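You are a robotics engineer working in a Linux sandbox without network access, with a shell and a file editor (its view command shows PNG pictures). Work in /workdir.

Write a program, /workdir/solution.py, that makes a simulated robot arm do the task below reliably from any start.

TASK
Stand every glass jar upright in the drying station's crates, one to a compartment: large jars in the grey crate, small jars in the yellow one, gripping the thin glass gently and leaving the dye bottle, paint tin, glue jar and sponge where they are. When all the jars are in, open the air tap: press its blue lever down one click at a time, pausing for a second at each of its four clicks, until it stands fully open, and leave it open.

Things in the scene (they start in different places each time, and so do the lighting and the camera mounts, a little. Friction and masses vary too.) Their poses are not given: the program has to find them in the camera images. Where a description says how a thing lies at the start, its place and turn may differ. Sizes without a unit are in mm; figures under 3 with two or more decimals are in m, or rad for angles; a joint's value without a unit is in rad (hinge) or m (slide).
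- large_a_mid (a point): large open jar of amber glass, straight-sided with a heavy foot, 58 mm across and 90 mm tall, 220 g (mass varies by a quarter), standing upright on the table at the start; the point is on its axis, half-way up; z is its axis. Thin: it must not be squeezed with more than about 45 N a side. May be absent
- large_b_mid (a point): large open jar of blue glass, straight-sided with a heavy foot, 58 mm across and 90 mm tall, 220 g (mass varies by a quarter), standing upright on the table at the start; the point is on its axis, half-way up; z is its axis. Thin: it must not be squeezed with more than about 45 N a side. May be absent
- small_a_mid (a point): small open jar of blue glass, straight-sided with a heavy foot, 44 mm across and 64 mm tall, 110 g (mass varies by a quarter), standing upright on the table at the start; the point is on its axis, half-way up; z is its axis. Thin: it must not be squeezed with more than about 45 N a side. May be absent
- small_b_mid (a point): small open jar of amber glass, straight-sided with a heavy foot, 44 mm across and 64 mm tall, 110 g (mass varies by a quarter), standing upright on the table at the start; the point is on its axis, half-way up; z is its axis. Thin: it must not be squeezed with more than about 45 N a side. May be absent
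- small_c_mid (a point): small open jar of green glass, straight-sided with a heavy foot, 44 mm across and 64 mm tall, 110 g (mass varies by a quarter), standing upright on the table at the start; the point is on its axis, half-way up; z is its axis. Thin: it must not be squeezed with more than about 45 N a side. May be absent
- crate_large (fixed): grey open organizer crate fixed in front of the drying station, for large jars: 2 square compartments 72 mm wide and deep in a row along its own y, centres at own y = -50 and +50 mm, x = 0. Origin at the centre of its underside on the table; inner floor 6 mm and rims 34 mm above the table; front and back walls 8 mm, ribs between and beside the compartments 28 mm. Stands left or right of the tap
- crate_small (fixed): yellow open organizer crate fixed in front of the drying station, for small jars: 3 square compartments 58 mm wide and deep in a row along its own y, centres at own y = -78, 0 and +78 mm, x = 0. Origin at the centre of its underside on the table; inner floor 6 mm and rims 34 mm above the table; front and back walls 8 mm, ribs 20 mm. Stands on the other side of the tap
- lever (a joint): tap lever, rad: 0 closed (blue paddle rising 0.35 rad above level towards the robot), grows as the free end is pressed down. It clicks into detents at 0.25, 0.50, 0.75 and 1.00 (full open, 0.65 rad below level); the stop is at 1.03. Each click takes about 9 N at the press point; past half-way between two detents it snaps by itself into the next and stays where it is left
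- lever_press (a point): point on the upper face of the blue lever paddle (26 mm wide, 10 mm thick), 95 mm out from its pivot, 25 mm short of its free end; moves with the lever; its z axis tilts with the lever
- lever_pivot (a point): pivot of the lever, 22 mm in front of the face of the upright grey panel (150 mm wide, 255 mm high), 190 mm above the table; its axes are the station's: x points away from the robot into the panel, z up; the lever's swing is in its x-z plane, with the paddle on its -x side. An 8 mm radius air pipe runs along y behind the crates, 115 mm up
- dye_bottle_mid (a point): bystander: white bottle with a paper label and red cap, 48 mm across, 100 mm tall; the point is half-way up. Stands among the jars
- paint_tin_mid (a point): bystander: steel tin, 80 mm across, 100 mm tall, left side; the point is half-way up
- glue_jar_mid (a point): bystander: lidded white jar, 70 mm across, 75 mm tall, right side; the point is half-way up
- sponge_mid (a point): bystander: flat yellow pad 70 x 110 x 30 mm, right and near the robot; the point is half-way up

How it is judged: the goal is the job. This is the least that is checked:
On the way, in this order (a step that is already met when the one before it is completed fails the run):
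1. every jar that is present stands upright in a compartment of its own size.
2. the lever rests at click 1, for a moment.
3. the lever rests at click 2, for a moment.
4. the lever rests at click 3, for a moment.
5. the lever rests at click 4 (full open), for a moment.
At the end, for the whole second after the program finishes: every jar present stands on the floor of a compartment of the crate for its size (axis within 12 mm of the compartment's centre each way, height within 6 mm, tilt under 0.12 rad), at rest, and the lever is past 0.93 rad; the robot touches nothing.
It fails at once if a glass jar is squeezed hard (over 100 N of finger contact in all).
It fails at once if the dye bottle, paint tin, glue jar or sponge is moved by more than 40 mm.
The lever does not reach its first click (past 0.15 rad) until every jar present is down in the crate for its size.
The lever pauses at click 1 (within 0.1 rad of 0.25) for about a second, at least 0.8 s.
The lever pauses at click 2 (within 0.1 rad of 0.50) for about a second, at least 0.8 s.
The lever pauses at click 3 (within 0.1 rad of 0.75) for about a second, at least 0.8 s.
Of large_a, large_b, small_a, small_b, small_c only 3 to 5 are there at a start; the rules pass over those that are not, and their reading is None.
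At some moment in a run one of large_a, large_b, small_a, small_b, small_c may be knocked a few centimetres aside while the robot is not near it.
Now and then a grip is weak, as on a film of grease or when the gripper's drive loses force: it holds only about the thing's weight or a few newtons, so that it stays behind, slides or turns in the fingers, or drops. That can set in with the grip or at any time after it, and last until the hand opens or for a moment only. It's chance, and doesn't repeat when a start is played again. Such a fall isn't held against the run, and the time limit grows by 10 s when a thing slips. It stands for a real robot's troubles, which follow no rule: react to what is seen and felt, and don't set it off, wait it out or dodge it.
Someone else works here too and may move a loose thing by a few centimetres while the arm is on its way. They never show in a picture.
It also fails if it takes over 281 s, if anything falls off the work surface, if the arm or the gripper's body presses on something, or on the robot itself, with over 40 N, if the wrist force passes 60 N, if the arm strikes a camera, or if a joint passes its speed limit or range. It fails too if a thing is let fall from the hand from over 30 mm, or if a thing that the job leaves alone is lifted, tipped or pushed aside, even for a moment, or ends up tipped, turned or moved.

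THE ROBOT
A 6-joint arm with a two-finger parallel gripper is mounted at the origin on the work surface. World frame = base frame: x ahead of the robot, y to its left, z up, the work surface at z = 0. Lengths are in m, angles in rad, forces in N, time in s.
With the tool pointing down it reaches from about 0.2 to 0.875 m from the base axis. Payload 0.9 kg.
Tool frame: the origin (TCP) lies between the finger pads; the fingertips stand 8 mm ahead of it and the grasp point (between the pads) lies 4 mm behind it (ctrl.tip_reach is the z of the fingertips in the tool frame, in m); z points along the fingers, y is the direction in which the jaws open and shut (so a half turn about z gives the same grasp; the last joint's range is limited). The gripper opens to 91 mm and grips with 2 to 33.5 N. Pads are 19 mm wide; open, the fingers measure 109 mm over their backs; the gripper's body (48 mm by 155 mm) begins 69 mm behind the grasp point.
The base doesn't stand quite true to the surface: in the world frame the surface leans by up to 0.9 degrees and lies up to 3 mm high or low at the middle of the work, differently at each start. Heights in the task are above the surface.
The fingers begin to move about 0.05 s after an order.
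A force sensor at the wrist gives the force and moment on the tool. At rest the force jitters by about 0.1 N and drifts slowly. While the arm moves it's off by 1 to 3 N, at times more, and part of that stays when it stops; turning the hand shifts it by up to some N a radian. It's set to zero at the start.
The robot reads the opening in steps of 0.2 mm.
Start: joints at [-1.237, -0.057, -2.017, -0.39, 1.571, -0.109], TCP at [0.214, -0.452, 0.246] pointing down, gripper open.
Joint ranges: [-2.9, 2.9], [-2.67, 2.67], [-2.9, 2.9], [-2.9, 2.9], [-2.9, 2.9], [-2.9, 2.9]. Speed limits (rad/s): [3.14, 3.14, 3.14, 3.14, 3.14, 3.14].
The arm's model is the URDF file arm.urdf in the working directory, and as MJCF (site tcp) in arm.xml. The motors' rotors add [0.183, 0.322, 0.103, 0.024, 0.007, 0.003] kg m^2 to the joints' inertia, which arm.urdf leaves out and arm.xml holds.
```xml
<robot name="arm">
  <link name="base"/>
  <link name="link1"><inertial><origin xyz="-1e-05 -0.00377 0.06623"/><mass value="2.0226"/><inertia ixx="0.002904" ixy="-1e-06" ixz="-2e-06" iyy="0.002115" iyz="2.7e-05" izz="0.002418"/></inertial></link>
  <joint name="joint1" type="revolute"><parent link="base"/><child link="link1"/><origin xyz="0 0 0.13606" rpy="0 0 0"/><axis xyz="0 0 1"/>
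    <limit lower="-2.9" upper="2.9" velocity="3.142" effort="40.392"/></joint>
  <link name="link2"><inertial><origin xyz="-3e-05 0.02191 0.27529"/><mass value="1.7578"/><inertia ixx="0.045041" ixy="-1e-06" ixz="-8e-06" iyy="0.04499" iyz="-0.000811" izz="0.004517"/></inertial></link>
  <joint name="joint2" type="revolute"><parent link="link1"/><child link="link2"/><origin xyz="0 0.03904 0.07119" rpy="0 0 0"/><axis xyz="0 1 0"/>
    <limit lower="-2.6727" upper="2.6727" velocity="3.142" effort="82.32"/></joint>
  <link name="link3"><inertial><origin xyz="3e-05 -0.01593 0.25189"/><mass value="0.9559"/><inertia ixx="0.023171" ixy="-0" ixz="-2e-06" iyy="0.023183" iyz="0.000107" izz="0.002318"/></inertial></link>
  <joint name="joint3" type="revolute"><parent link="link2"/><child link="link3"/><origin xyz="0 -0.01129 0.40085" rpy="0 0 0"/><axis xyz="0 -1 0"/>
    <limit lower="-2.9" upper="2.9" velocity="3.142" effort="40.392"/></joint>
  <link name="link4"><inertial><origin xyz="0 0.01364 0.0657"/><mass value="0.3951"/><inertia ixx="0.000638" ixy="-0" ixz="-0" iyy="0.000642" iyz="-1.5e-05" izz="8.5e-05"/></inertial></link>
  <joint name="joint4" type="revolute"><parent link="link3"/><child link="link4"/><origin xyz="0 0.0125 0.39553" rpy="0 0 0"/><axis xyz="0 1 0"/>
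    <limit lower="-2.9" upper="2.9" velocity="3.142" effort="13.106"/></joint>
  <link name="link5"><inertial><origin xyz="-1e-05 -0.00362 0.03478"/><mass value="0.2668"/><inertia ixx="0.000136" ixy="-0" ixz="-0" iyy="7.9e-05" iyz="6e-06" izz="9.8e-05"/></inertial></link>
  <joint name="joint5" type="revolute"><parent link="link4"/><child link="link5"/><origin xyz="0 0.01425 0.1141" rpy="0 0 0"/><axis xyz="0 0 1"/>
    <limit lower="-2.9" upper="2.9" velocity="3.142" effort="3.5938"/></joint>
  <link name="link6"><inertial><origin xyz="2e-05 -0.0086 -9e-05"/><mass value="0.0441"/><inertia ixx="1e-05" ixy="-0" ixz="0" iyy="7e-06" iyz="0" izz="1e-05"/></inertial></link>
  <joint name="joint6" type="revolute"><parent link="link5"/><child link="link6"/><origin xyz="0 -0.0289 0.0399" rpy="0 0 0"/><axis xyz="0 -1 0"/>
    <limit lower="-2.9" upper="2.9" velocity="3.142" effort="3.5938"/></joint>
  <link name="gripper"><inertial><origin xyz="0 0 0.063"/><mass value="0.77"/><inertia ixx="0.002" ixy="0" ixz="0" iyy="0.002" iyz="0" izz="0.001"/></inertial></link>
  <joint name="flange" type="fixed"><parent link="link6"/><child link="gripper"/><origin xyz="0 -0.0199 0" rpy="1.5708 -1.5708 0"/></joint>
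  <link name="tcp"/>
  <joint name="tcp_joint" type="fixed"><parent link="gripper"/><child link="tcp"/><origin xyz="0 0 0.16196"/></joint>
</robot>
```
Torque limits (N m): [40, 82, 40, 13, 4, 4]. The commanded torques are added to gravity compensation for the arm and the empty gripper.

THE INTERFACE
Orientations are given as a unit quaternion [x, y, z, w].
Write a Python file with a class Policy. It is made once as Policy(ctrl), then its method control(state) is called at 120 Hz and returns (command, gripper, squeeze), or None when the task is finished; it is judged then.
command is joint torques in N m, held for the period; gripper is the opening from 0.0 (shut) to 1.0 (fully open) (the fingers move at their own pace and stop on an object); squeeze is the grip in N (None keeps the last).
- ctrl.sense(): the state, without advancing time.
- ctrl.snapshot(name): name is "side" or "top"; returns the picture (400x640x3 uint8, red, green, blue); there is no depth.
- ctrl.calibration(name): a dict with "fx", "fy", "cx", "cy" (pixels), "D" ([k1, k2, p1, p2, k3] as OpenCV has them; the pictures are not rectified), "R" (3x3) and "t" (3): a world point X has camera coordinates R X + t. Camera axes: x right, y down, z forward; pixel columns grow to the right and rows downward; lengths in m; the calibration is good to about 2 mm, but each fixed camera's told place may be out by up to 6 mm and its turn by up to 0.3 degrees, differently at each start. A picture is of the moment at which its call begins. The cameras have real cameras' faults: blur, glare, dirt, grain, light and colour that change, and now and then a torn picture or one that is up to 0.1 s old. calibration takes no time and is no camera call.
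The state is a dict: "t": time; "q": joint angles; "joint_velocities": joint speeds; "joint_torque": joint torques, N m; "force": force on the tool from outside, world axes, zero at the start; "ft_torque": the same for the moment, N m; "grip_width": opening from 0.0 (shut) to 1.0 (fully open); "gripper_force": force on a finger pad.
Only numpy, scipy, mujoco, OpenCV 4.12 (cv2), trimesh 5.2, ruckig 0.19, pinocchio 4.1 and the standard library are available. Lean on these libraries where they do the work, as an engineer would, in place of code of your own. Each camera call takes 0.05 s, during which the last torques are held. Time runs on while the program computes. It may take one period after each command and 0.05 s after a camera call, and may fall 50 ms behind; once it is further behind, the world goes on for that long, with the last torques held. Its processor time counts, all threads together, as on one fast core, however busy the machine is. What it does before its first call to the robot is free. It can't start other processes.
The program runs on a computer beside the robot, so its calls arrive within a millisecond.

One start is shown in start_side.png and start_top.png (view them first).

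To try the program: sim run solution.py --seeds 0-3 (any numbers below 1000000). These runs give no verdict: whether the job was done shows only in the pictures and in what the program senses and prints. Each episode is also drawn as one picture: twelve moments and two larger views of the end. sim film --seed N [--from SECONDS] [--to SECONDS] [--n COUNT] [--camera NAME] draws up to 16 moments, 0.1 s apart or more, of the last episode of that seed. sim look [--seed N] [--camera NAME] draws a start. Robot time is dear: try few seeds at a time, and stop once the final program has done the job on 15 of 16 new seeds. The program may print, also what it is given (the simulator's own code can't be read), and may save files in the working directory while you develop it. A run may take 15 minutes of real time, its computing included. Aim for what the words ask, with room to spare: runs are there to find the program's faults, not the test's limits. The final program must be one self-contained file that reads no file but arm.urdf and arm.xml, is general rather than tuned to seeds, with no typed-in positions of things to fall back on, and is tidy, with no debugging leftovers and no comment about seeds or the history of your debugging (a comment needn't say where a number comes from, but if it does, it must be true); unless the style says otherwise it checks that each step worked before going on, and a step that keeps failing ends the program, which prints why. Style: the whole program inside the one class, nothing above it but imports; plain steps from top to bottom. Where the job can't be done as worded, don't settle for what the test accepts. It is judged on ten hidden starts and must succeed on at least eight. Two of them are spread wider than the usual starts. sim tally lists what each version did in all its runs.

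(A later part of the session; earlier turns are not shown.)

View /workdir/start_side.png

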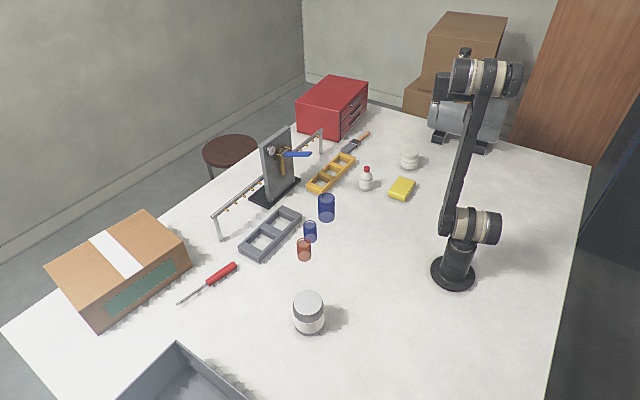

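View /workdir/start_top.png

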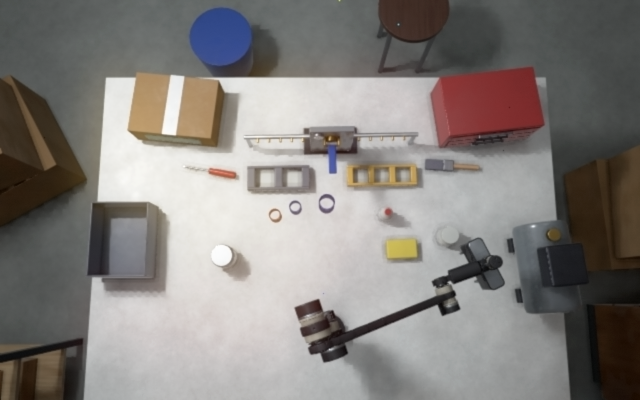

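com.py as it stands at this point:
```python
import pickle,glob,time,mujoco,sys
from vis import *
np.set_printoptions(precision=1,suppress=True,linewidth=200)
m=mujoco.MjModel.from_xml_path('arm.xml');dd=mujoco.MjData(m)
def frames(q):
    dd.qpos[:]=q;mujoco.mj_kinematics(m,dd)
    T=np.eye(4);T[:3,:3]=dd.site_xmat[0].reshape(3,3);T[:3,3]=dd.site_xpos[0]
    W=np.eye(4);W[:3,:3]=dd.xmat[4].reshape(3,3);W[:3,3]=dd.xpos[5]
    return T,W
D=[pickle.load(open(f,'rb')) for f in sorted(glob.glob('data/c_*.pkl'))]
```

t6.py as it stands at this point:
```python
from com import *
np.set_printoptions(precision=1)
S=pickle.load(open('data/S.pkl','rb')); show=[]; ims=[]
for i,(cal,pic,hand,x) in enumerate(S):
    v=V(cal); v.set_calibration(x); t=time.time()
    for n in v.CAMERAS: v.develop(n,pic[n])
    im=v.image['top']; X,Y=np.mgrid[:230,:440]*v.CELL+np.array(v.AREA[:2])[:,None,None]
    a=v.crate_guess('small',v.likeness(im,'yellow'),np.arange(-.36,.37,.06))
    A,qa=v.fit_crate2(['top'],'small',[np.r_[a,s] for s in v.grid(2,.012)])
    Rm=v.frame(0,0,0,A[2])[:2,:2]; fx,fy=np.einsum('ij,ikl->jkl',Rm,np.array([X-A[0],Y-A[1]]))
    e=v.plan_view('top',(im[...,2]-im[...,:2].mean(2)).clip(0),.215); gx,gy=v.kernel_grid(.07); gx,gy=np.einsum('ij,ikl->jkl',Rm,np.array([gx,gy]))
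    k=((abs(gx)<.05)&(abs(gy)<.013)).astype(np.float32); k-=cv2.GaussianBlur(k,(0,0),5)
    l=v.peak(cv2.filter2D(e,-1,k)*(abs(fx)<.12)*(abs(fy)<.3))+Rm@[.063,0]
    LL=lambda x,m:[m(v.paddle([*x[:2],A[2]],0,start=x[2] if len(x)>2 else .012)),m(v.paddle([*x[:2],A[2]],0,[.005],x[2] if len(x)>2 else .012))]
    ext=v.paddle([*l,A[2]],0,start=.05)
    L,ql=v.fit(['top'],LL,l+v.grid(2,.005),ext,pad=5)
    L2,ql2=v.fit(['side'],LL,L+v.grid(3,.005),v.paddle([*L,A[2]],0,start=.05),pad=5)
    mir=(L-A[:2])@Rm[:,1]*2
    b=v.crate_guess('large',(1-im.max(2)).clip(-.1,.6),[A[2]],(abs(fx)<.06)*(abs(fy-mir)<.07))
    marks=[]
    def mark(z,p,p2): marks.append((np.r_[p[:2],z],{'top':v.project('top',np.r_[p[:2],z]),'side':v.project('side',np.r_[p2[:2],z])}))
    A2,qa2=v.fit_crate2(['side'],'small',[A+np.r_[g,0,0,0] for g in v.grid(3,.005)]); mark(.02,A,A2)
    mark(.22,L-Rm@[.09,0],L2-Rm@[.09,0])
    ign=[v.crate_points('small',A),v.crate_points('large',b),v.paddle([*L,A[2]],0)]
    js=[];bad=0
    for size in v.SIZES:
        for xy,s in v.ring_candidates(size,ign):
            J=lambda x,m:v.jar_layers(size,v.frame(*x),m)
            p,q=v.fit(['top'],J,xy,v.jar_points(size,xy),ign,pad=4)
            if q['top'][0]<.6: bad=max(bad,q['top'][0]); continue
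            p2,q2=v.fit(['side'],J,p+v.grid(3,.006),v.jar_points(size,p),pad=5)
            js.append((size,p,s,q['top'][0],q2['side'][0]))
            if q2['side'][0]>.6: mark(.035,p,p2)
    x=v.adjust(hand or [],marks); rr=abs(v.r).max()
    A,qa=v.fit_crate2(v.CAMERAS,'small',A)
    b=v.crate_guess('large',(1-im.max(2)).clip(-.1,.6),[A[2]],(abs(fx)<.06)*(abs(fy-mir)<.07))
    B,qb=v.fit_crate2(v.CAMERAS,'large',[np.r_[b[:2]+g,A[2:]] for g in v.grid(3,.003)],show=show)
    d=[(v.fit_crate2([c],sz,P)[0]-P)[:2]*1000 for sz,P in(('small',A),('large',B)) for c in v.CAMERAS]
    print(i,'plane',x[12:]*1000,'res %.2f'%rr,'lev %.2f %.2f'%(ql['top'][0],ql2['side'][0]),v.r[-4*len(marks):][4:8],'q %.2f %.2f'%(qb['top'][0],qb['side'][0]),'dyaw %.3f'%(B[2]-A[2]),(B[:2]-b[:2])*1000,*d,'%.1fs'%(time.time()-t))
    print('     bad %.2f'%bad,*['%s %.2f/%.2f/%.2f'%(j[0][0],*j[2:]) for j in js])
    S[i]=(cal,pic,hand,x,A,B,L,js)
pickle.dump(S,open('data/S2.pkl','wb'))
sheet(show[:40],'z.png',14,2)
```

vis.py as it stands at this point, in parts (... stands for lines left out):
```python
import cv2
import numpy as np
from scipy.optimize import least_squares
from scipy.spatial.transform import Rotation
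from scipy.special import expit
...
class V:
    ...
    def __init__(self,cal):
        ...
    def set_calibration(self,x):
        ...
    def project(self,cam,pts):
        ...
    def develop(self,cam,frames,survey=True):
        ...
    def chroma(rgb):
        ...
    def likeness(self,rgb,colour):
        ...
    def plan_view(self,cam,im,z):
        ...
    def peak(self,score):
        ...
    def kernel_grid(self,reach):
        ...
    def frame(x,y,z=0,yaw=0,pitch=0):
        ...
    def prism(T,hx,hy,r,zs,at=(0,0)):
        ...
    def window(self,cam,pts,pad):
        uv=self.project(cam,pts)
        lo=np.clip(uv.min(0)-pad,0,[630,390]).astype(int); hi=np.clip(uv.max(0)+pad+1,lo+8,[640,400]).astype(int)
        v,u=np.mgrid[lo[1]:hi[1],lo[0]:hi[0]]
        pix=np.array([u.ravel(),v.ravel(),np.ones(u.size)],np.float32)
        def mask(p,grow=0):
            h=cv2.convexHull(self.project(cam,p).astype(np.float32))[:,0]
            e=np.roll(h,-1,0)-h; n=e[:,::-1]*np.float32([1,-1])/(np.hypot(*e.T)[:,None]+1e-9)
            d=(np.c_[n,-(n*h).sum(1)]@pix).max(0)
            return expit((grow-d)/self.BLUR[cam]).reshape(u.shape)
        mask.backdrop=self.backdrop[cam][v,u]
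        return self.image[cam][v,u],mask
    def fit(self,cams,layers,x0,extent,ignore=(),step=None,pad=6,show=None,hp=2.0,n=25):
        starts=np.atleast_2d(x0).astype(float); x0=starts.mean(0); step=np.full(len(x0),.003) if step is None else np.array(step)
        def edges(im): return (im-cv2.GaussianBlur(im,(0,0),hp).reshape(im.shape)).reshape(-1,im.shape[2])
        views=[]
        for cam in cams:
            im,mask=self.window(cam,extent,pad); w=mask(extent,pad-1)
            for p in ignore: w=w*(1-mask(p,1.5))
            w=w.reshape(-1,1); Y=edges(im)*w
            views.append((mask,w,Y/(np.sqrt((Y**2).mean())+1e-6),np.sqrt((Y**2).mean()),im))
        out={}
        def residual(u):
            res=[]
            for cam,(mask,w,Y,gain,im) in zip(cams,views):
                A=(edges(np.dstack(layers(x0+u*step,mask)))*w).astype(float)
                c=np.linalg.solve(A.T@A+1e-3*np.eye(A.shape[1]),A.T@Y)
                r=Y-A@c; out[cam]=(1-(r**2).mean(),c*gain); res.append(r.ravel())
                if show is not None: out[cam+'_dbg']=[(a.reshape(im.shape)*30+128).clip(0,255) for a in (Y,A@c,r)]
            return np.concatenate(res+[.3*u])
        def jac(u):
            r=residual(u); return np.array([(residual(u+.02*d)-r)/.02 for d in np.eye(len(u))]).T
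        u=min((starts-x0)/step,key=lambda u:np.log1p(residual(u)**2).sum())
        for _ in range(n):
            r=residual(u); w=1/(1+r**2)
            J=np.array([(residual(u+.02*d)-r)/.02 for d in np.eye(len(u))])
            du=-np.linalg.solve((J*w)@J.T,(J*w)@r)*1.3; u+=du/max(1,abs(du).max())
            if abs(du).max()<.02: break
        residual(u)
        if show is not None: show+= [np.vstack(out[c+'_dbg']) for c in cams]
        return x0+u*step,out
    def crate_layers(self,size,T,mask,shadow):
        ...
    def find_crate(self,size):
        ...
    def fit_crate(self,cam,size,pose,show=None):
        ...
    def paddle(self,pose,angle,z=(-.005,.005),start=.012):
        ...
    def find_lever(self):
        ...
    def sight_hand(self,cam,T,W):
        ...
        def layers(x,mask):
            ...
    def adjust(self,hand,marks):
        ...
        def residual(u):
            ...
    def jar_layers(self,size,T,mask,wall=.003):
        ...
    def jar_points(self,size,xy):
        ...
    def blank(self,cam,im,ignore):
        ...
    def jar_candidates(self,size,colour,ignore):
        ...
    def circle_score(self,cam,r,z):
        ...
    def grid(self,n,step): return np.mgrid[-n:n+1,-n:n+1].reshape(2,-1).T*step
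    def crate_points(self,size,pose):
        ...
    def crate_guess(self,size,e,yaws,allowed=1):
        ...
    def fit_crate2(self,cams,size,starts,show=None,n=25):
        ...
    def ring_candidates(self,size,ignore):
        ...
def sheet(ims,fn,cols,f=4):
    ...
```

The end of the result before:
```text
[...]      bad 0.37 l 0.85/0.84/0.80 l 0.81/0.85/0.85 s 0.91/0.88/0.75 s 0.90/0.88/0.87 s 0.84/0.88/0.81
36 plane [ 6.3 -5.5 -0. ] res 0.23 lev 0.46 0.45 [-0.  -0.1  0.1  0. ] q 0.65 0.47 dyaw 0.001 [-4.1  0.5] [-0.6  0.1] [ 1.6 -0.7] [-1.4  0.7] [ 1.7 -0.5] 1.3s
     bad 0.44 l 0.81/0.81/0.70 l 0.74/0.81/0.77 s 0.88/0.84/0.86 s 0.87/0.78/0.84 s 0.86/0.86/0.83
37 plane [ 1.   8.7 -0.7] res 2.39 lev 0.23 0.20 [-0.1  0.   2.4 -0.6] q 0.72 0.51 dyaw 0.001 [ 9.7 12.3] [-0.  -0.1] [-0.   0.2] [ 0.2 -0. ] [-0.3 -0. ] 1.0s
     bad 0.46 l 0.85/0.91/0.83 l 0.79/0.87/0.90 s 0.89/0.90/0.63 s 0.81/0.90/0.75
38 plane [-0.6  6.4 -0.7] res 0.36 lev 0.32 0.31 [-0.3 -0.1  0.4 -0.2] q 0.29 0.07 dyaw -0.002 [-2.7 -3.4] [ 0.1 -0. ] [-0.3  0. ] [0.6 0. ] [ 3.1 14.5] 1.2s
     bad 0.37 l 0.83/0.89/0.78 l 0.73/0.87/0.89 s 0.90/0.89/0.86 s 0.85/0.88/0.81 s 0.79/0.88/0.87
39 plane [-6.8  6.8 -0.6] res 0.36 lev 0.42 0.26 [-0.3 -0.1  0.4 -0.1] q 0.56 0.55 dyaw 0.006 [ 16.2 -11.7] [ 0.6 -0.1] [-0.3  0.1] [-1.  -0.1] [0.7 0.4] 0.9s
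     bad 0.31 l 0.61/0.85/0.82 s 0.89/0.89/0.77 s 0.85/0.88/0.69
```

```bash
cd /workdir; python - <<'E'
s=open('t6.py').read()
s=s.replace("    mark(.22,L-Rm@[.09,0],L2-Rm@[.09,0])\n","")
s=s.replace("B,qb=v.fit_crate2(v.CAMERAS,'large',[np.r_[b[:2]+g,A[2:]] for g in v.grid(3,.003)],show=show)",
"""B,qb=max((v.fit_crate2(v.CAMERAS,'large',[np.r_[b[:2]+g+[0,dy],A[2:]] for g in v.grid(5,.004) if abs(g[1])<.005]) for dy in np.arange(-3,4)*.012),key=lambda f:f[1]['top'][0]+f[1]['side'][0])
    L3,ql=v.fit(v.CAMERAS,lambda x,m:LL(np.r_[x[:2],.02],m),L+v.grid(2,.003),v.paddle([*L,A[2]],0,start=.04),pad=5,show=show); ql2=ql; print((L3-L)*1000); L=L3""")
s=s.replace("    print('     bad","    #print('     bad").replace("v.r[-4*len(marks):][4:8],","").replace("14,2)","14,4)")
open('t6.py','w').write(s)
E
export OMP_NUM_THREADS=1 OPENBLAS_NUM_THREADS=1; python t6.py | paste - -
```

View /workdir/z.png

```text
[3.4 0.3]	0 plane [-0.3 -0.6 -0.5] res 0.16 lev 0.55 0.38 q 0.74 0.60 dyaw 0.002 [-5.3  3. ] [-0.4 -0.1] [0.8 0.3] [-1.2 -0.1] [0.8 0.5] 1.9s
[6.6 2.8]	1 plane [11.  -4.   1.2] res 0.90 lev 0.46 0.26 q 0.60 0.57 dyaw -0.005 [ 4.8 19.6] [-0.5  0.1] [ 0.1 -0.5] [-0.6 -0.3] [ 0.5 -0.2] 2.8s
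[ 0.7 -0.4]	2 plane [ 9.9 -0.9  1.3] res 0.65 lev 0.40 0.37 q 0.55 0.46 dyaw 0.006 [23.  -3.6] [-0.6 -0.4] [0.5 0.2] [-1.1  0.3] [ 0.7 -1.3] 2.2s
[-1.2 -1. ]	3 plane [0.4 6.9 1.1] res 0.19 lev 0.31 0.37 q 0.72 0.67 dyaw 0.004 [ 20.  -17.4] [ 0.3 -1. ] [-0.1  0.4] [-0.6  0.2] [ 0.3 -0.2] 1.9s
[-0.5 -2.8]	4 plane [-12.2   2.3   1.7] res 0.22 lev 0.40 0.31 q 0.61 0.63 dyaw -0.002 [ 5.  19.3] [ 0.1 -0.1] [-0.1  0.1] [ 0. -0.] [-0.  -0.6] 1.7s
[ 0.6 -1.2]	5 plane [-4.4 -1.3  0.5] res 0.27 lev 0.48 0.38 q 0.74 0.64 dyaw 0.001 [  6.  -22.6] [0.  0.4] [-0.6 -0.5] [-0.3  1.1] [ 0.2 -0.4] 3.0s
[-0.8  0.1]	6 plane [ 5.3 -1.6  3. ] res 0.41 lev 0.38 0.28 q 0.64 0.61 dyaw 0.001 [ 19.2 -19.7] [-0.5 -0.1] [0.2 0. ] [-0.5  0.7] [ 0.3 -1. ] 2.1s
[3.4 0.6]	7 plane [ 3.9 -4.   1.2] res 0.30 lev 0.48 0.51 q 0.46 0.63 dyaw 0.004 [-4.8 -3. ] [-0.3  0.1] [ 0.6 -0.2] [-1.1  0.5] [ 1.6 -0.9] 2.1s
[-0.9  0.1]	8 plane [ 0.2  2.5 -0.5] res 0.32 lev 0.29 0.33 q 0.71 0.56 dyaw 0.001 [ 3.6 -0.5] [ 0.8 -0.4] [-0.7  0.4] [-0.5  1.9] [ 0.4 -0.5] 2.2s
[1.5 0.3]	9 plane [ 1.9 -2.4  0.8] res 0.45 lev 0.49 0.21 q 0.84 0.67 dyaw 0.001 [ 6.4 20.9] [-0.1  0.1] [ 0.2 -0.6] [-0.6  0.2] [ 1.2 -0.5] 2.2s
[ 3.8 -0.6]	10 plane [-1.8  3.6 -0.5] res 0.13 lev 0.48 0.45 q 0.70 0.63 dyaw 0.004 [ 4.  -1.3] [ 0.1 -0.4] [-0.4  0.4] [-0.1 -0. ] [0.3 0.1] 2.1s
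[3.7 0. ]	11 plane [0.4 1.5 0.2] res 0.66 lev 0.54 0.50 q 0.52 0.60 dyaw 0.003 [ 1.6 -2. ] [ 0.  -0.1] [-0.3  0.2] [-1.   1.7] [ 0.5 -1. ] 2.3s
[-0.2 -0. ]	12 plane [-2.8  2.4  1.7] res 0.37 lev 0.32 0.34 q 0.49 0.57 dyaw 0.001 [21.9 -3.4] [-0.  -0.8] [-0.1  0.5] [-0.3 -0.2] [-0.1  0.5] 1.9s
[6.4 2. ]	13 plane [10.7  0.4  0.1] res 0.39 lev 0.33 0.24 q 0.76 0.71 dyaw -0.000 [ 2.4 -2.3] [-0.4  0.1] [ 0.2 -0.1] [-0.6 -0.1] [ 0.8 -0.7] 2.9s
[ 0.7 -2.6]	14 plane [-6.9 -2.9  0.5] res 0.17 lev 0.44 0.38 q 0.60 0.50 dyaw 0.008 [ 23.4 -17.8] [-0.1  0.2] [ 0.1 -0.3] [-1.6  1.1] [ 0.4 -0.2] 2.0s
[ 0.4 -2. ]	15 plane [-10.3   0.    0.4] res 0.48 lev 0.38 0.33 q 0.85 0.74 dyaw -0.000 [ 3.3 20.5] [ 0.  -0.1] [0.1 0.1] [-0.2  0. ] [ 0.7 -0.1] 2.3s
[-4.2 -0.4]	16 plane [ 5.7  5.1 -0.3] res 0.23 lev 0.44 0.30 q 0.65 0.59 dyaw 0.001 [ 1.8 20.7] [-0.1 -0.4] [0.  0.2] [-0.  -0.3] [0.1 0.2] 2.2s
[7.1 2.2]	17 plane [ 8.7 -0.6 -0.4] res 0.10 lev 0.34 0.25 q 0.76 0.69 dyaw -0.000 [ 3.6 -0.5] [-0.4  0. ] [0.2 0.2] [-0.6 -0.1] [ 0.6 -0.7] 3.3s
[1.  3.4]	18 plane [-0.7 -5.  -0.1] res 0.11 lev 0.29 0.32 q 0.68 0.47 dyaw -0.003 [ 5.4 19.1] [-0.5  0.2] [ 0.3 -0.1] [-0.4 -0.6] [1.3 0. ] 2.2s
[2.  3.5]	19 plane [1.  2.2 0. ] res 0.73 lev 0.53 0.39 q 0.48 0.63 dyaw 0.010 [-2.6 -2.2] [-0.2 -1.1] [0.6 1.4] [-1.3 -0.6] [0.5 1. ] 2.1s
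[ 3.7 -6.2]	20 plane [4.3 3.5 0.3] res 0.22 lev 0.53 0.32 q 0.70 0.60 dyaw -0.001 [-0.8 17.7] [ 0.1 -0.6] [0.2 0.7] [ 0.3 -0.3] [-0.4  0.6] 2.4s
[ 7.8 -0.3]	21 plane [ 7.4 -0.  -0.3] res 0.10 lev 0.52 0.32 q 0.78 0.73 dyaw 0.007 [ 6.3 23.2] [-0.1 -0.1] [0.2 0.7] [-0.4  0.1] [ 0.5 -0.1] 2.3s
[4.7 3.2]	22 plane [ 4.1 -0.3  0.2] res 0.16 lev 0.58 0.47 q 0.52 0.52 dyaw -0.003 [-2.6  1.6] [-0.1 -0.2] [0.3 0.3] [-2.7  0.1] [0.5 0.4] 2.2s
[2.  4.8]	23 plane [ 3.3 -1.2 -0.1] res 0.12 lev 0.42 0.32 q 0.52 0.53 dyaw -0.006 [2.6 2.1] [-0.3 -0.1] [0.3 0.1] [-0.  -0.2] [0.  1.2] 2.2s
[ 2.6 -2.8]	24 plane [-1.   4.1  0.1] res 0.14 lev 0.54 0.42 q 0.68 0.54 dyaw -0.000 [ -7.6 -16.3] [ 0.  -0.6] [0.  0.8] [-1.3 -1.1] [0.4 0.4] 2.1s
[-0.7  5. ]	25 plane [ 1.  4. -1.] res 0.18 lev 0.41 0.31 q 0.77 0.66 dyaw 0.004 [ 4.  20.6] [ 0.1 -0.2] [-0.3  1. ] [0.1 0.4] [ 0.1 -0.4] 3.2s
[ 1.  -0.5]	26 plane [-3.5  4.5  0.2] res 0.20 lev 0.38 0.26 q 0.81 0.56 dyaw -0.008 [  6.5 -23.7] [ 0.4 -1. ] [-0.2  0.6] [-1.3  0.7] [ 2.8 -1.7] 4.1s
[6.9 1.4]	27 plane [0.5 0.4 0.2] res 0.10 lev 0.44 0.45 q 0.66 0.58 dyaw 0.008 [ 2.8 -2.9] [-0.1 -0.2] [0.  0.2] [-0.4  0.3] [ 0.8 -0.3] 3.0s
[4.8 2.7]	28 plane [ 4.9  4.2 -0.4] res 0.14 lev 0.50 0.36 q 0.66 0.66 dyaw 0.007 [-5.5 17.9] [-0.1 -0.4] [-0.3  0.5] [-0.4 -0. ] [0.9 0.1] 2.9s
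[-0.2 -2.8]	29 plane [ 2.7  7.1 -0.2] res 0.16 lev 0.49 0.24 q 0.76 0.56 dyaw -0.001 [ 5.4 18. ] [ 0.1 -0.5] [-0.3  0.5] [-0.1 -0.4] [0.4 1.6] 2.8s
[6.7 0.2]	30 plane [10.5 -2.  -0.3] res 0.21 lev 0.30 0.19 q 0.62 0.52 dyaw 0.002 [ 7.  -3.9] [ 0.  -0.1] [-0.1  0.1] [-0.   0.9] [ 0.  -0.7] 2.7s
[ 2.9 -2.9]	31 plane [-0.1 -2.5  0.2] res 0.11 lev 0.38 0.48 q 0.55 0.62 dyaw -0.001 [ 18.5 -10. ] [-0.4 -0.1] [0.3 0.3] [-0.  -1.6] [-0.   0.3] 2.9s
[11.1 -0.5]	32 plane [-6.1  3.4  0.4] res 0.21 lev 0.52 0.41 q 0.84 0.64 dyaw 0.000 [  5.1 -20.4] [-0.1 -0.9] [0.  0.4] [-0.3 -0.3] [0.7 0.6] 2.6s
[ 6.4 -4.3]	33 plane [ 7.5 -2.3  0.6] res 0.09 lev 0.51 0.31 q 0.73 0.59 dyaw 0.002 [ 0.7 19.9] [-0.1 -0. ] [ 0.3 -0. ] [-0.3  0.2] [ 0.4 -0.6] 2.7s
[9.5 1.6]	34 plane [-6.9 -3.2  0.1] res 0.09 lev 0.54 0.49 q 0.77 0.54 dyaw 0.003 [ -7.3 -13.9] [-0.1 -0. ] [ 0.4 -0.1] [-0.6  0. ] [1.3 0.1] 3.1s
[ 8.1 -3.7]	35 plane [ 4.6 -0.2  0.4] res 0.07 lev 0.50 0.29 q 0.71 0.60 dyaw -0.000 [  6.3 -16.6] [-0.1 -0. ] [ 0.2 -0. ] [-1.2  1.5] [ 1.6 -0.8] 3.5s
[1.2 1.7]	36 plane [ 4.9 -4.5 -0.2] res 0.27 lev 0.47 0.45 q 0.62 0.45 dyaw 0.001 [-12.    2.7] [-0.6  0.3] [ 2.1 -0.7] [-1.7  0.7] [ 1.9 -0.5] 2.8s
[-9.5 -2.4]	37 plane [ 1.9  5.2 -0.3] res 0.13 lev 0.18 0.26 q 0.71 0.53 dyaw 0.002 [ 8.2 10.3] [ 0.1 -0.2] [-0.3  0.9] [ 0.4 -0.2] [-0.7  0.3] 2.9s
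[-2.3  0.8]	38 plane [-0.8  2.7 -0.3] res 0.12 lev 0.33 0.27 q 0.69 0.51 dyaw -0.001 [21.9 13.8] [ 0.2 -0.1] [-0.4  0.7] [-0.2 -0.2] [0.4 0.3] 2.6s
[-2.   0.4]	39 plane [-7.6  4.4 -0.3] res 0.23 lev 0.45 0.27 q 0.55 0.54 dyaw 0.005 [ 18.5 -11. ] [ 0.7 -0.6] [-0.3  0.3] [-1.  -0.5] [0.7 0.9] 2.5s
```

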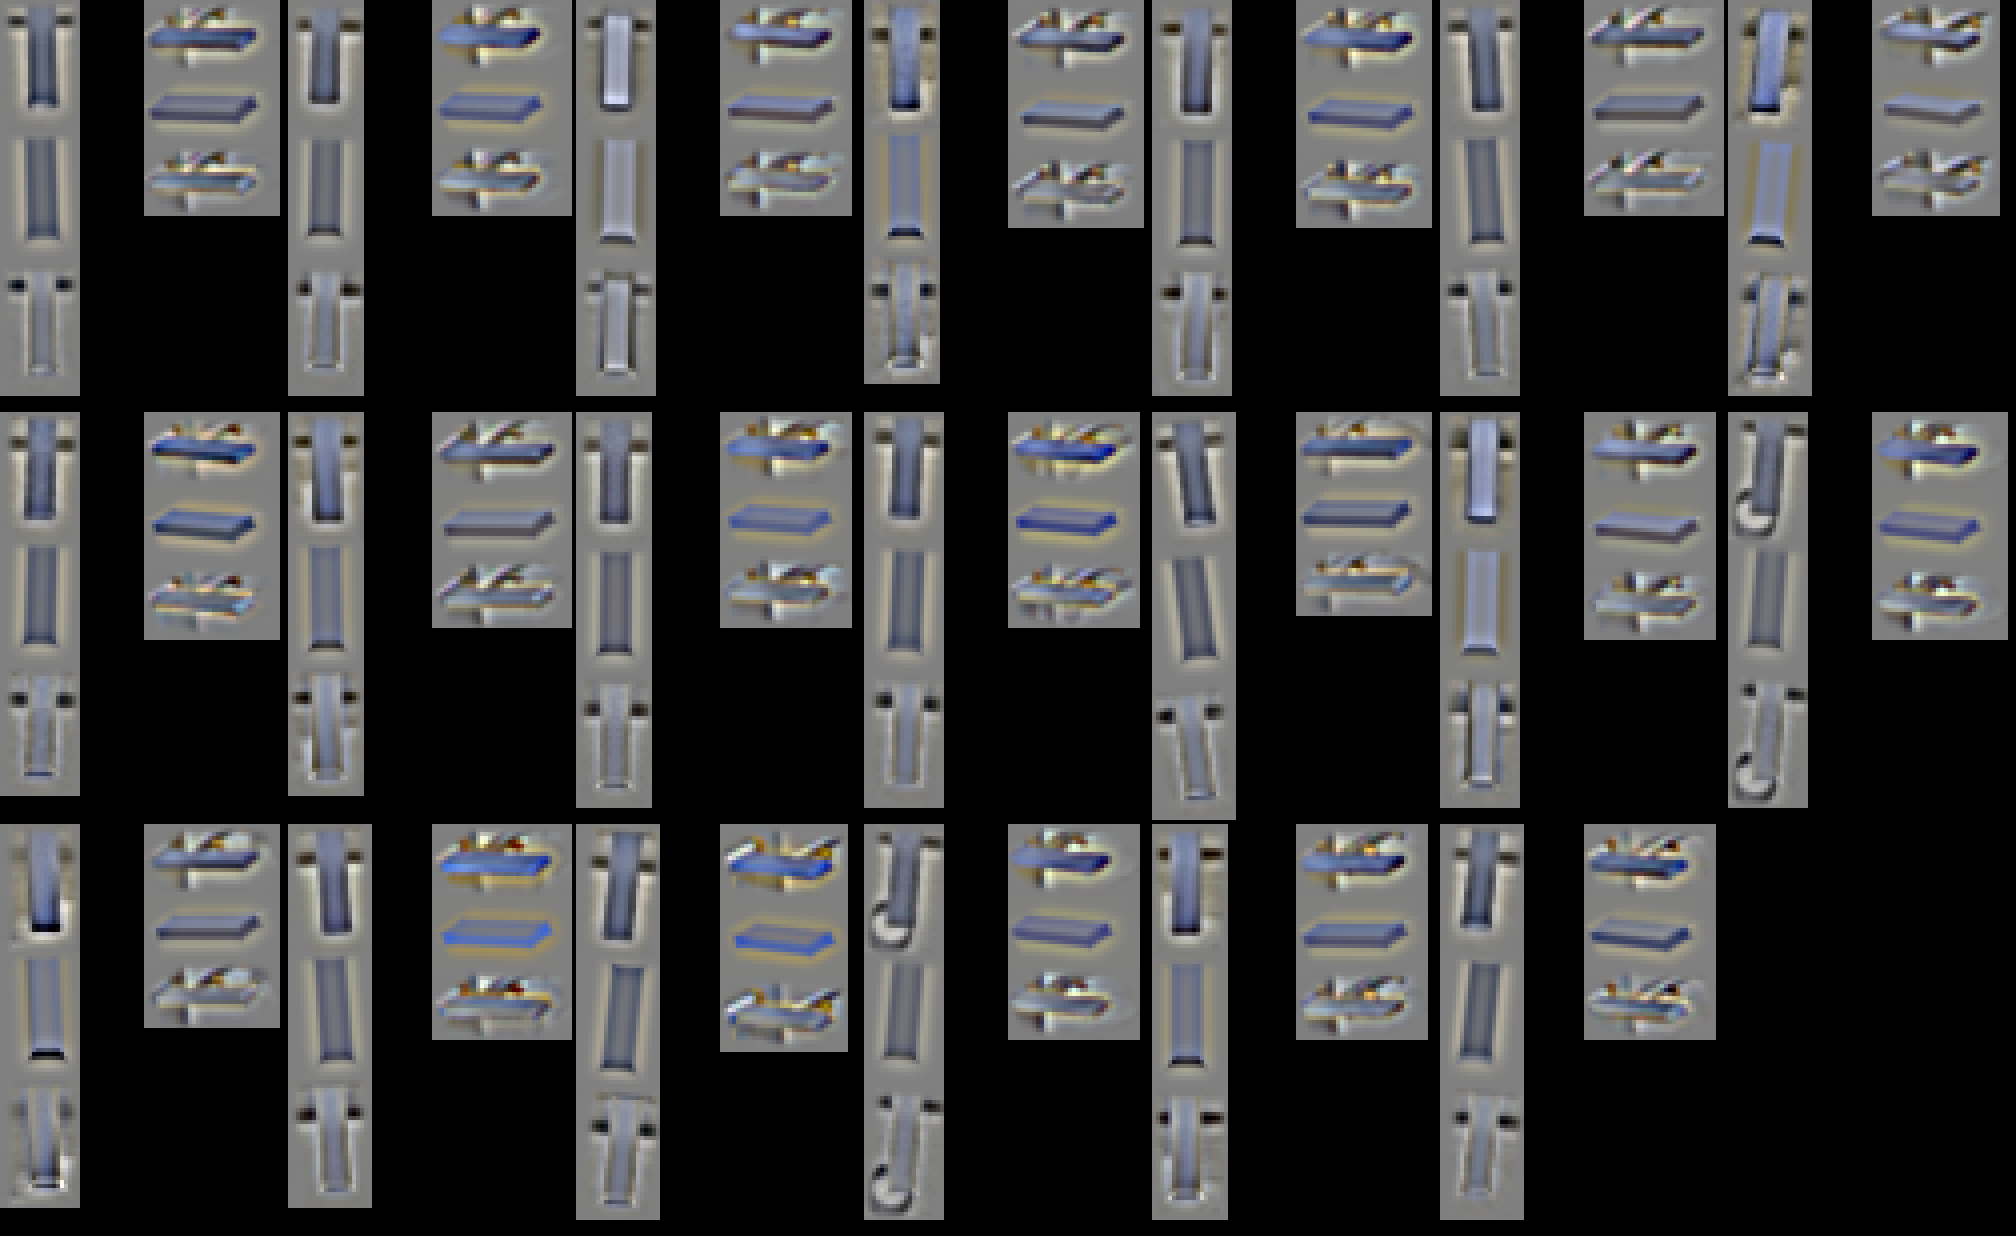

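```bash
cd /workdir; python - <<'E'
s=open('vis.py').read()
s=s.replace("hp=2.0,n=25)","hp=2.0,n=25,channel=None)").replace("w=mask(extent,pad-1)\n","w=mask(extent,pad-1)\n            if channel: im=channel(im)[...,None]\n")
open('vis.py','w').write(s)
E
cat > t7.py <<'E'
from com import *
np.set_printoptions(precision=1)
S=pickle.load(open('data/S2.pkl','rb')); ims=[]
for i,(cal,pic,hand,x,A,B,L,js) in enumerate(S):
    v=V(cal); v.set_calibration(x); t=time.time()
    for n in v.CAMERAS: v.develop(n,pic[n])
    blue=lambda im:((im[...,2]-im[...,:2].max(2))/(im.sum(2)+.5)).clip(0)
    LL=lambda x,m:[m(v.paddle([*x[:2],A[2]],0,start=.017))]
    o=[v.fit(c,LL,L+v.grid(2,.004),v.paddle([*L,A[2]],0,start=.04),pad=5,channel=blue) for c in(['top'],['side'],v.CAMERAS)]
    L=o[2][0]
    ang=v.fit(['side'],lambda x,m:[m(v.paddle([*L,A[2]],x[0],start=.017))],np.arange(-.2,1.2,.05)[:,None],np.r_[v.paddle([*L,A[2]],0),v.paddle([*L,A[2]],.5),v.paddle([*L,A[2]],1.05)],step=[.03],channel=blue)
    X,Y=np.mgrid[:230,:440]*v.CELL+np.array(v.AREA[:2])[:,None,None]
    ok=(X<L[0])&(abs(Y)<.6)
    red=[cv2.GaussianBlur(v.plan_view(c,v.likeness(v.image[c],'red'),.094),(0,0),2) for c in v.CAMERAS]
    red=[(r-cv2.GaussianBlur(r,(0,0),6)).clip(0) for r in red]
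    sc=[np.sqrt(red[0]*red[1])*ok]
    for r,h,sg in((.04,.1,1),(.035,.075,-1)):
        sc.append((v.circle_score('top',r,h)+v.circle_score('side',r,h)+v.circle_score('side',r,0))*ok*(Y*sg>0))
    P=[v.peak(s) for s in sc]; txt=''
    for s,p in zip(sc,P): txt+=' | %.2f %.2f'%(s.max(),(s*(np.hypot(X-p[0],Y-p[1])>.025)).max())+str((p*1000).round())
    print(i,(o[0][0]-L)*1000,(o[1][0]-L)*1000,'%.2f %.2f ang %.3f'%(o[2][1]['top'][0],o[2][1]['side'][0],ang[0][0]),L*1000,txt)
    row=[]
    for c in v.CAMERAS:
        im=cv2.resize((v.image[c]*170).clip(0,255).astype(np.uint8),None,fx=2,fy=2,interpolation=cv2.INTER_CUBIC)
        for p,(r,h) in zip(P,((.024,.1),(.04,.1),(.035,.075))):
            cv2.polylines(im,[cv2.convexHull((v.project(c,v.prism(v.frame(*p),r,r,r,[0,h]))*2+.5).round().astype(np.int32))],True,(0,255,0))
        row.append(im[300:580,340:980] if c=='top' else im[240:720,480:920][::1])
    ims.append(np.hstack([row[0],cv2.resize(row[1],(257,280),interpolation=cv2.INTER_AREA)]))
sheet(ims[:21],'z.png',3,1)
E
export OMP_NUM_THREADS=1 OPENBLAS_NUM_THREADS=1; python t7.py
```

View /workdir/z.png

```text
0 [ 2.3 -0.6] [-2.4  5.8] 0.57 0.40 ang 0.012 [658.3  66.4]  | 0.22 0.02[408. 234.] | 1.38 0.84[279. 426.] | 1.47 0.98[429. -30.]
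1 [-0.5 -0.5] [0.2 1.3] 0.51 0.56 ang -0.006 [705.4  64.8]  | 0.19 0.12[ 378. -342.] | 1.44 0.77[300. 405.] | 1.41 1.40[459.  -9.]
2 [-4.   0.1] [ 2.  -0.6] 0.27 0.56 ang -0.010 [627.2 -72.7]  | 0.25 0.01[ 408. -186.] | 1.28 1.11[342. 417.] | 1.05 0.83[ 444. -453.]
3 [-1.6  0.2] [ 1.2 -0.6] 0.65 0.57 ang -0.005 [704.4  -9.7]  | 0.07 0.04[426. 117.] | 1.31 0.82[306. 396.] | 1.22 0.81[ 411. -261.]
4 [ 0.3 -0.5] [-0.2  0.9] 0.56 0.53 ang -0.001 [672.6 -14. ]  | 0.20 0.06[489.  57.] | 1.22 0.86[303. 423.] | 1.32 0.83[ 378. -252.]
5 [-0.4  0.5] [ 0.6 -4.4] 0.57 0.29 ang -0.016 [642.7  -1.9]  | 0.18 0.11[432. 207.] | 1.29 0.86[351. 330.] | 1.31 0.97[ 453. -120.]
6 [-1.4  0.5] [ 1.9 -3.1] 0.50 0.41 ang -0.024 [707.1   0.9]  | 0.18 0.03[ 435. -360.] | 1.26 0.82[306. 405.] | 1.36 0.91[ 393. -177.]
7 [-1.4 -0.1] [ 0.4 -0.3] 0.70 0.46 ang -0.004 [703.8  45.4]  | 0.23 0.14[468.  81.] | 1.17 0.67[267. 393.] | 1.45 0.76[432. -21.]
8 [-0.7  0.4] [-0.1 -2.7] 0.52 0.32 ang -0.012 [680.7  31. ]  | 0.17 0.03[ 405. -195.] | 1.30 1.03[321. 390.] | 1.31 0.87[495. -30.]
9 [-0.4 -0.5] [0.2 2.7] 0.61 0.65 ang 0.001 [709.8   7.5]  | 0.24 0.05[ 417. -231.] | 1.41 0.84[321. 366.] | 1.48 0.93[453. -93.]
10 [ 2.1 -1. ] [-0.6  1.6] 0.56 0.52 ang 0.005 [696.2 -66.8]  | 0.19 0.04[414. 324.] | 1.32 0.83[297. 369.] | 1.45 1.33[ 288. -429.]
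11 [2.2 0.6] [-1.4  3.4] 0.60 0.51 ang 0.002 [670.9  -1.6]  | 0.18 0.05[ 390. -387.] | 1.20 0.87[309. 363.] | 0.91 0.76[ 294. -396.]
12 [-2.3 -0.4] [3.  1.9] 0.51 0.43 ang -0.029 [702.7  28.4]  | 0.17 0.04[ 453. -363.] | 1.30 0.78[312. 366.] | 1.37 1.24[ 453. -201.]
13 [0.1 0. ] [-0.1 -0. ] 0.45 0.57 ang -0.005 [618.  -33.7]  | 0.19 0.02[ 354. -348.] | 1.17 0.89[312. 411.] | 0.89 0.85[ 348. -180.]
14 [-1.3  0.1] [ 0.6 -1.5] 0.65 0.50 ang -0.013 [708.3 -52.7]  | 0.12 0.04[450. 342.] | 1.39 0.90[354. 378.] | 1.21 0.85[ 519. -126.]
15 [ 1.3 -1.5] [-0.1  2.4] 0.58 0.64 ang 0.000 [692.2  41.8]  | 0.24 0.02[423.  24.] | 1.07 0.81[276. 366.] | 1.28 1.11[ 486. -321.]
16 [ 0.6 -1. ] [0.2 2.1] 0.63 0.61 ang 0.000 [704.7  -0. ]  | 0.19 0.07[393. 150.] | 1.40 0.77[264. 375.] | 1.34 1.12[ 318. -435.]
17 [-0.3 -0.1] [ 0.2 -0.1] 0.46 0.58 ang -0.008 [628.1 -32.3]  | 0.18 0.02[ 363. -348.] | 1.19 0.92[321. 414.] | 0.86 0.84[ 360. -180.]
18 [-1.4 -0.2] [0.8 1. ] 0.55 0.68 ang -0.007 [688.5   9.5]  | 0.22 0.04[ 513. -474.] | 1.27 0.94[279. 423.] | 1.05 1.00[543.  -3.]
19 [ 3.8 -0.8] [-1.2  7.9] 0.54 0.34 ang 0.009 [706.1  -8.5]  | 0.19 0.06[ 453. -228.] | 1.25 0.65[324. 390.] | 0.83 0.64[ 279. -423.]
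20 [ 2.2 -1.6] [-1.4  6.2] 0.56 0.42 ang 0.018 [683.4  30.7]  | 0.21 0.21[411. -96.] | 1.36 0.93[315. 393.] | 1.27 0.87[ 474. -480.]
21 [-0.1 -0.7] [0.7 2.1] 0.62 0.70 ang -0.001 [665.2 -15.8]  | 0.21 0.08[ 465. -327.] | 1.33 0.88[279. 399.] | 0.89 0.83[ 243. -237.]
22 [ 3.1 -0.1] [-0.9  0. ] 0.56 0.44 ang 0.002 [655.   -2.3]  | 0.20 0.03[ 456. -192.] | 1.32 0.95[312. 357.] | 1.38 0.91[462. -96.]
23 [-2.7  0. ] [1.8 2.1] 0.56 0.62 ang -0.011 [645.5 -72.4]  | 0.22 0.06[ 435. -351.] | 1.19 0.66[357. 375.] | 0.86 0.77[ 309. -216.]
24 [ 2.1 -0.2] [-0.7 -0. ] 0.51 0.45 ang 0.004 [654.7  28.6]  | 0.24 0.15[399.  99.] | 1.06 0.74[288. 372.] | 1.22 0.81[ 357. -297.]
25 [ 1.7 -1.1] [-0.8  2.9] 0.60 0.58 ang 0.003 [713.8  63.8]  | 0.18 0.03[396. 237.] | 1.12 0.65[321. 417.] | 1.10 0.79[ 315. -426.]
26 [-2.5  0.3] [ 0.9 -0.5] 0.56 0.54 ang -0.008 [689.2  29.9]  | 0.19 0.01[387. 327.] | 1.43 0.92[321. 402.] | 1.04 0.97[ 267. -210.]
27 [ 1.6 -0.2] [-0.8  0.7] 0.65 0.58 ang 0.004 [691.8 -27.6]  | 0.16 0.04[465.  66.] | 1.20 0.88[300. 378.] | 1.18 0.74[ 381. -315.]
28 [ 0.6 -1. ] [-0.1  4.6] 0.63 0.52 ang 0.001 [717.6 -22.5]  | 0.20 0.05[432.  99.] | 1.31 1.17[291. 348.] | 1.32 1.14[ 405. -384.]
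29 [ 0.4 -1. ] [0.3 3.2] 0.64 0.58 ang 0.004 [706.8 -21.4]  | 0.22 0.05[ 459. -354.] | 1.36 0.87[303. 396.] | 1.36 0.87[528. -30.]
30 [-0.3 -0. ] [0.3 0.2] 0.54 0.50 ang -0.008 [706.7 -14.3]  | 0.14 0.12[384. 342.] | 1.43 0.91[291. 393.] | 1.15 0.91[ 390. -402.]
31 [-1.1  0.1] [ 1.  -1.3] 0.66 0.52 ang -0.009 [646.   -4.8]  | 0.18 0.01[ 447. -345.] | 1.24 0.71[282. 366.] | 1.31 1.29[ 375. -219.]
32 [-0.5 -0.1] [ 2.3 -5. ] 0.68 0.32 ang -0.008 [725.3  25.6]  | 0.20 0.02[ 453. -189.] | 1.27 0.69[294. 366.] | 1.07 0.91[510.  -3.]
33 [ 0.3 -0.2] [-0.2  0.5] 0.61 0.61 ang 0.001 [707.  -29.2]  | 0.16 0.07[450. 375.] | 1.35 0.70[285. 393.] | 1.26 0.74[ 393. -405.]
34 [1.  0.6] [ 0.  -1.7] 0.62 0.40 ang 0.000 [710.2 -34.3]  | 0.19 0.05[477. 318.] | 1.06 0.77[318. 354.] | 1.27 0.89[ 441. -174.]
35 [-1.4  0. ] [ 1.7 -1.4] 0.62 0.50 ang -0.018 [712.7  42.4]  | 0.15 0.03[ 501. -396.] | 1.40 0.84[261. 354.] | 1.00 0.96[ 318. -369.]
36 [-1.   0.1] [ 0.4 -0.2] 0.67 0.66 ang -0.002 [714.3  29.2]  | 0.18 0.04[453. 348.] | 1.27 0.72[315. 390.] | 1.21 1.20[ 441. -198.]
37 [ 0.3 -0.7] [1.5 4.1] 0.59 0.55 ang 0.010 [698.8  30.1]  | 0.18 0.05[ 438. -369.] | 1.21 0.80[294. 351.] | 1.32 0.82[ 432. -246.]
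38 [-0.8 -0.2] [0.9 4.5] 0.60 0.61 ang -0.004 [692.7 -24.4]  | 0.19 0.06[390. -90.] | 1.19 0.93[321. 405.] | 0.83 0.71[ 570. -132.]
39 [-3.7  0.2] [1.4 0.1] 0.57 0.58 ang -0.011 [717.2  27.1]  | 0.10 0.03[474. 375.] | 1.37 0.85[303. 387.] | 1.20 1.18[ 438. -477.]
```

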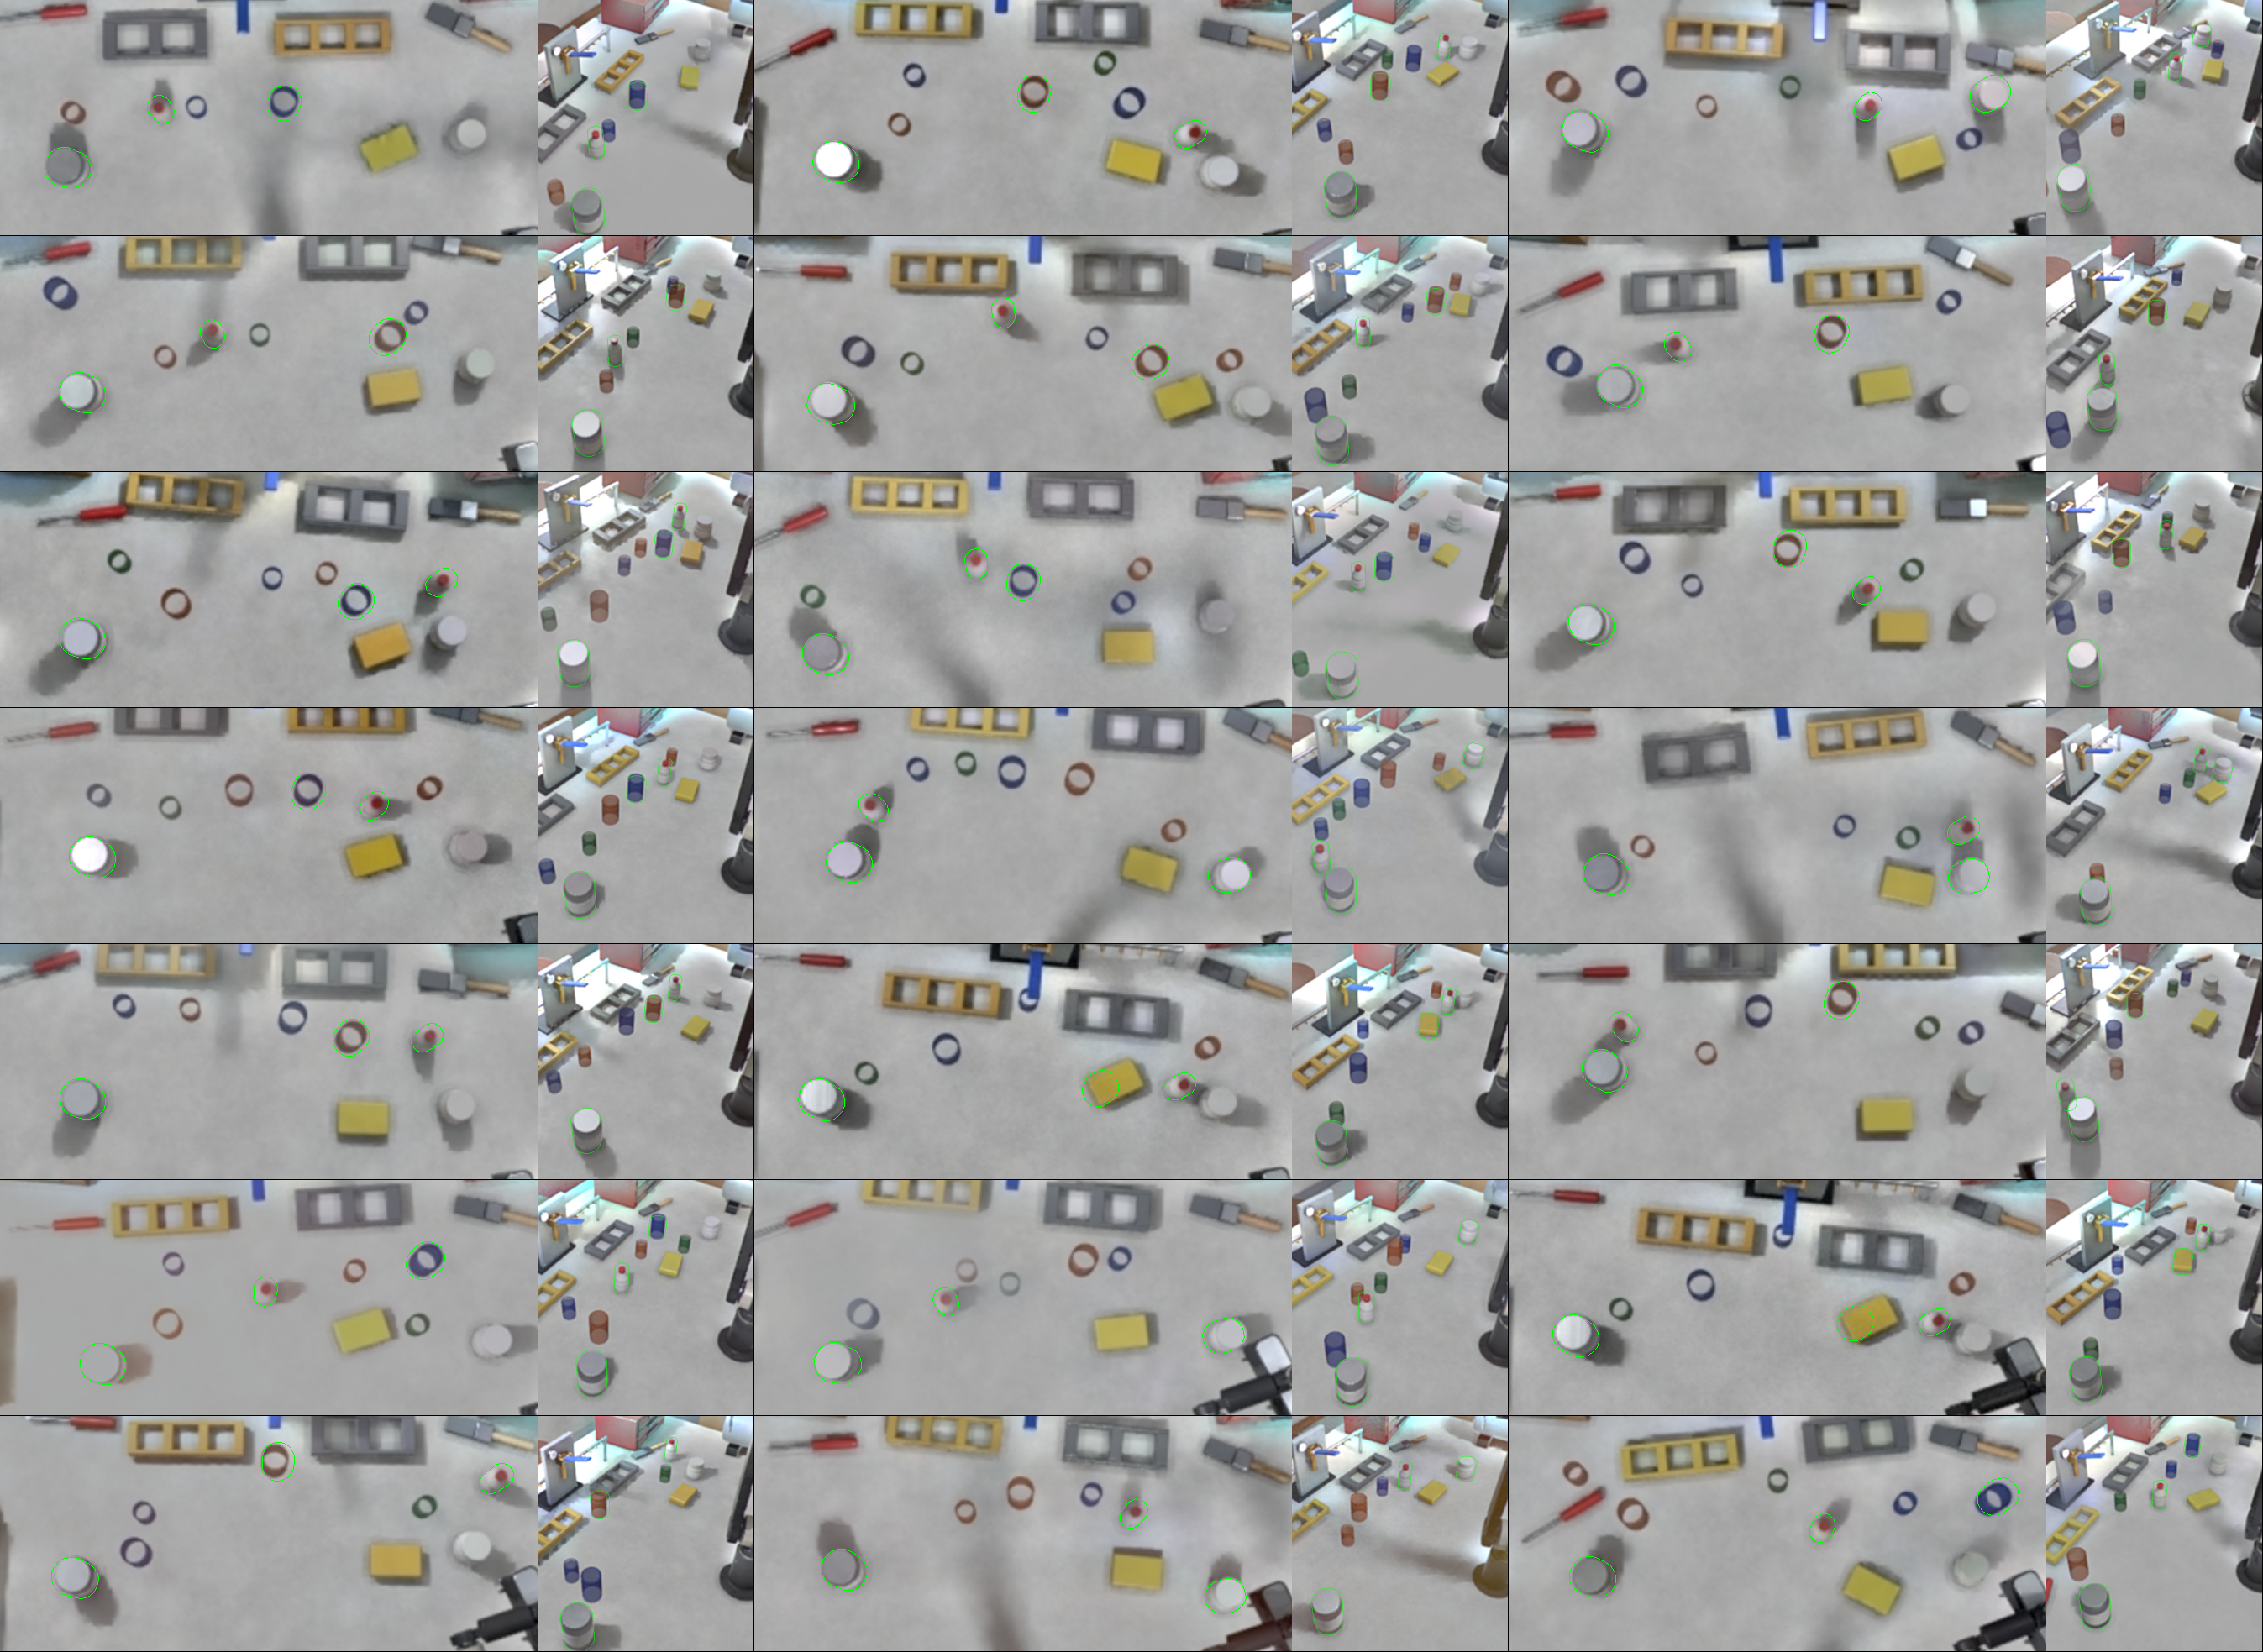

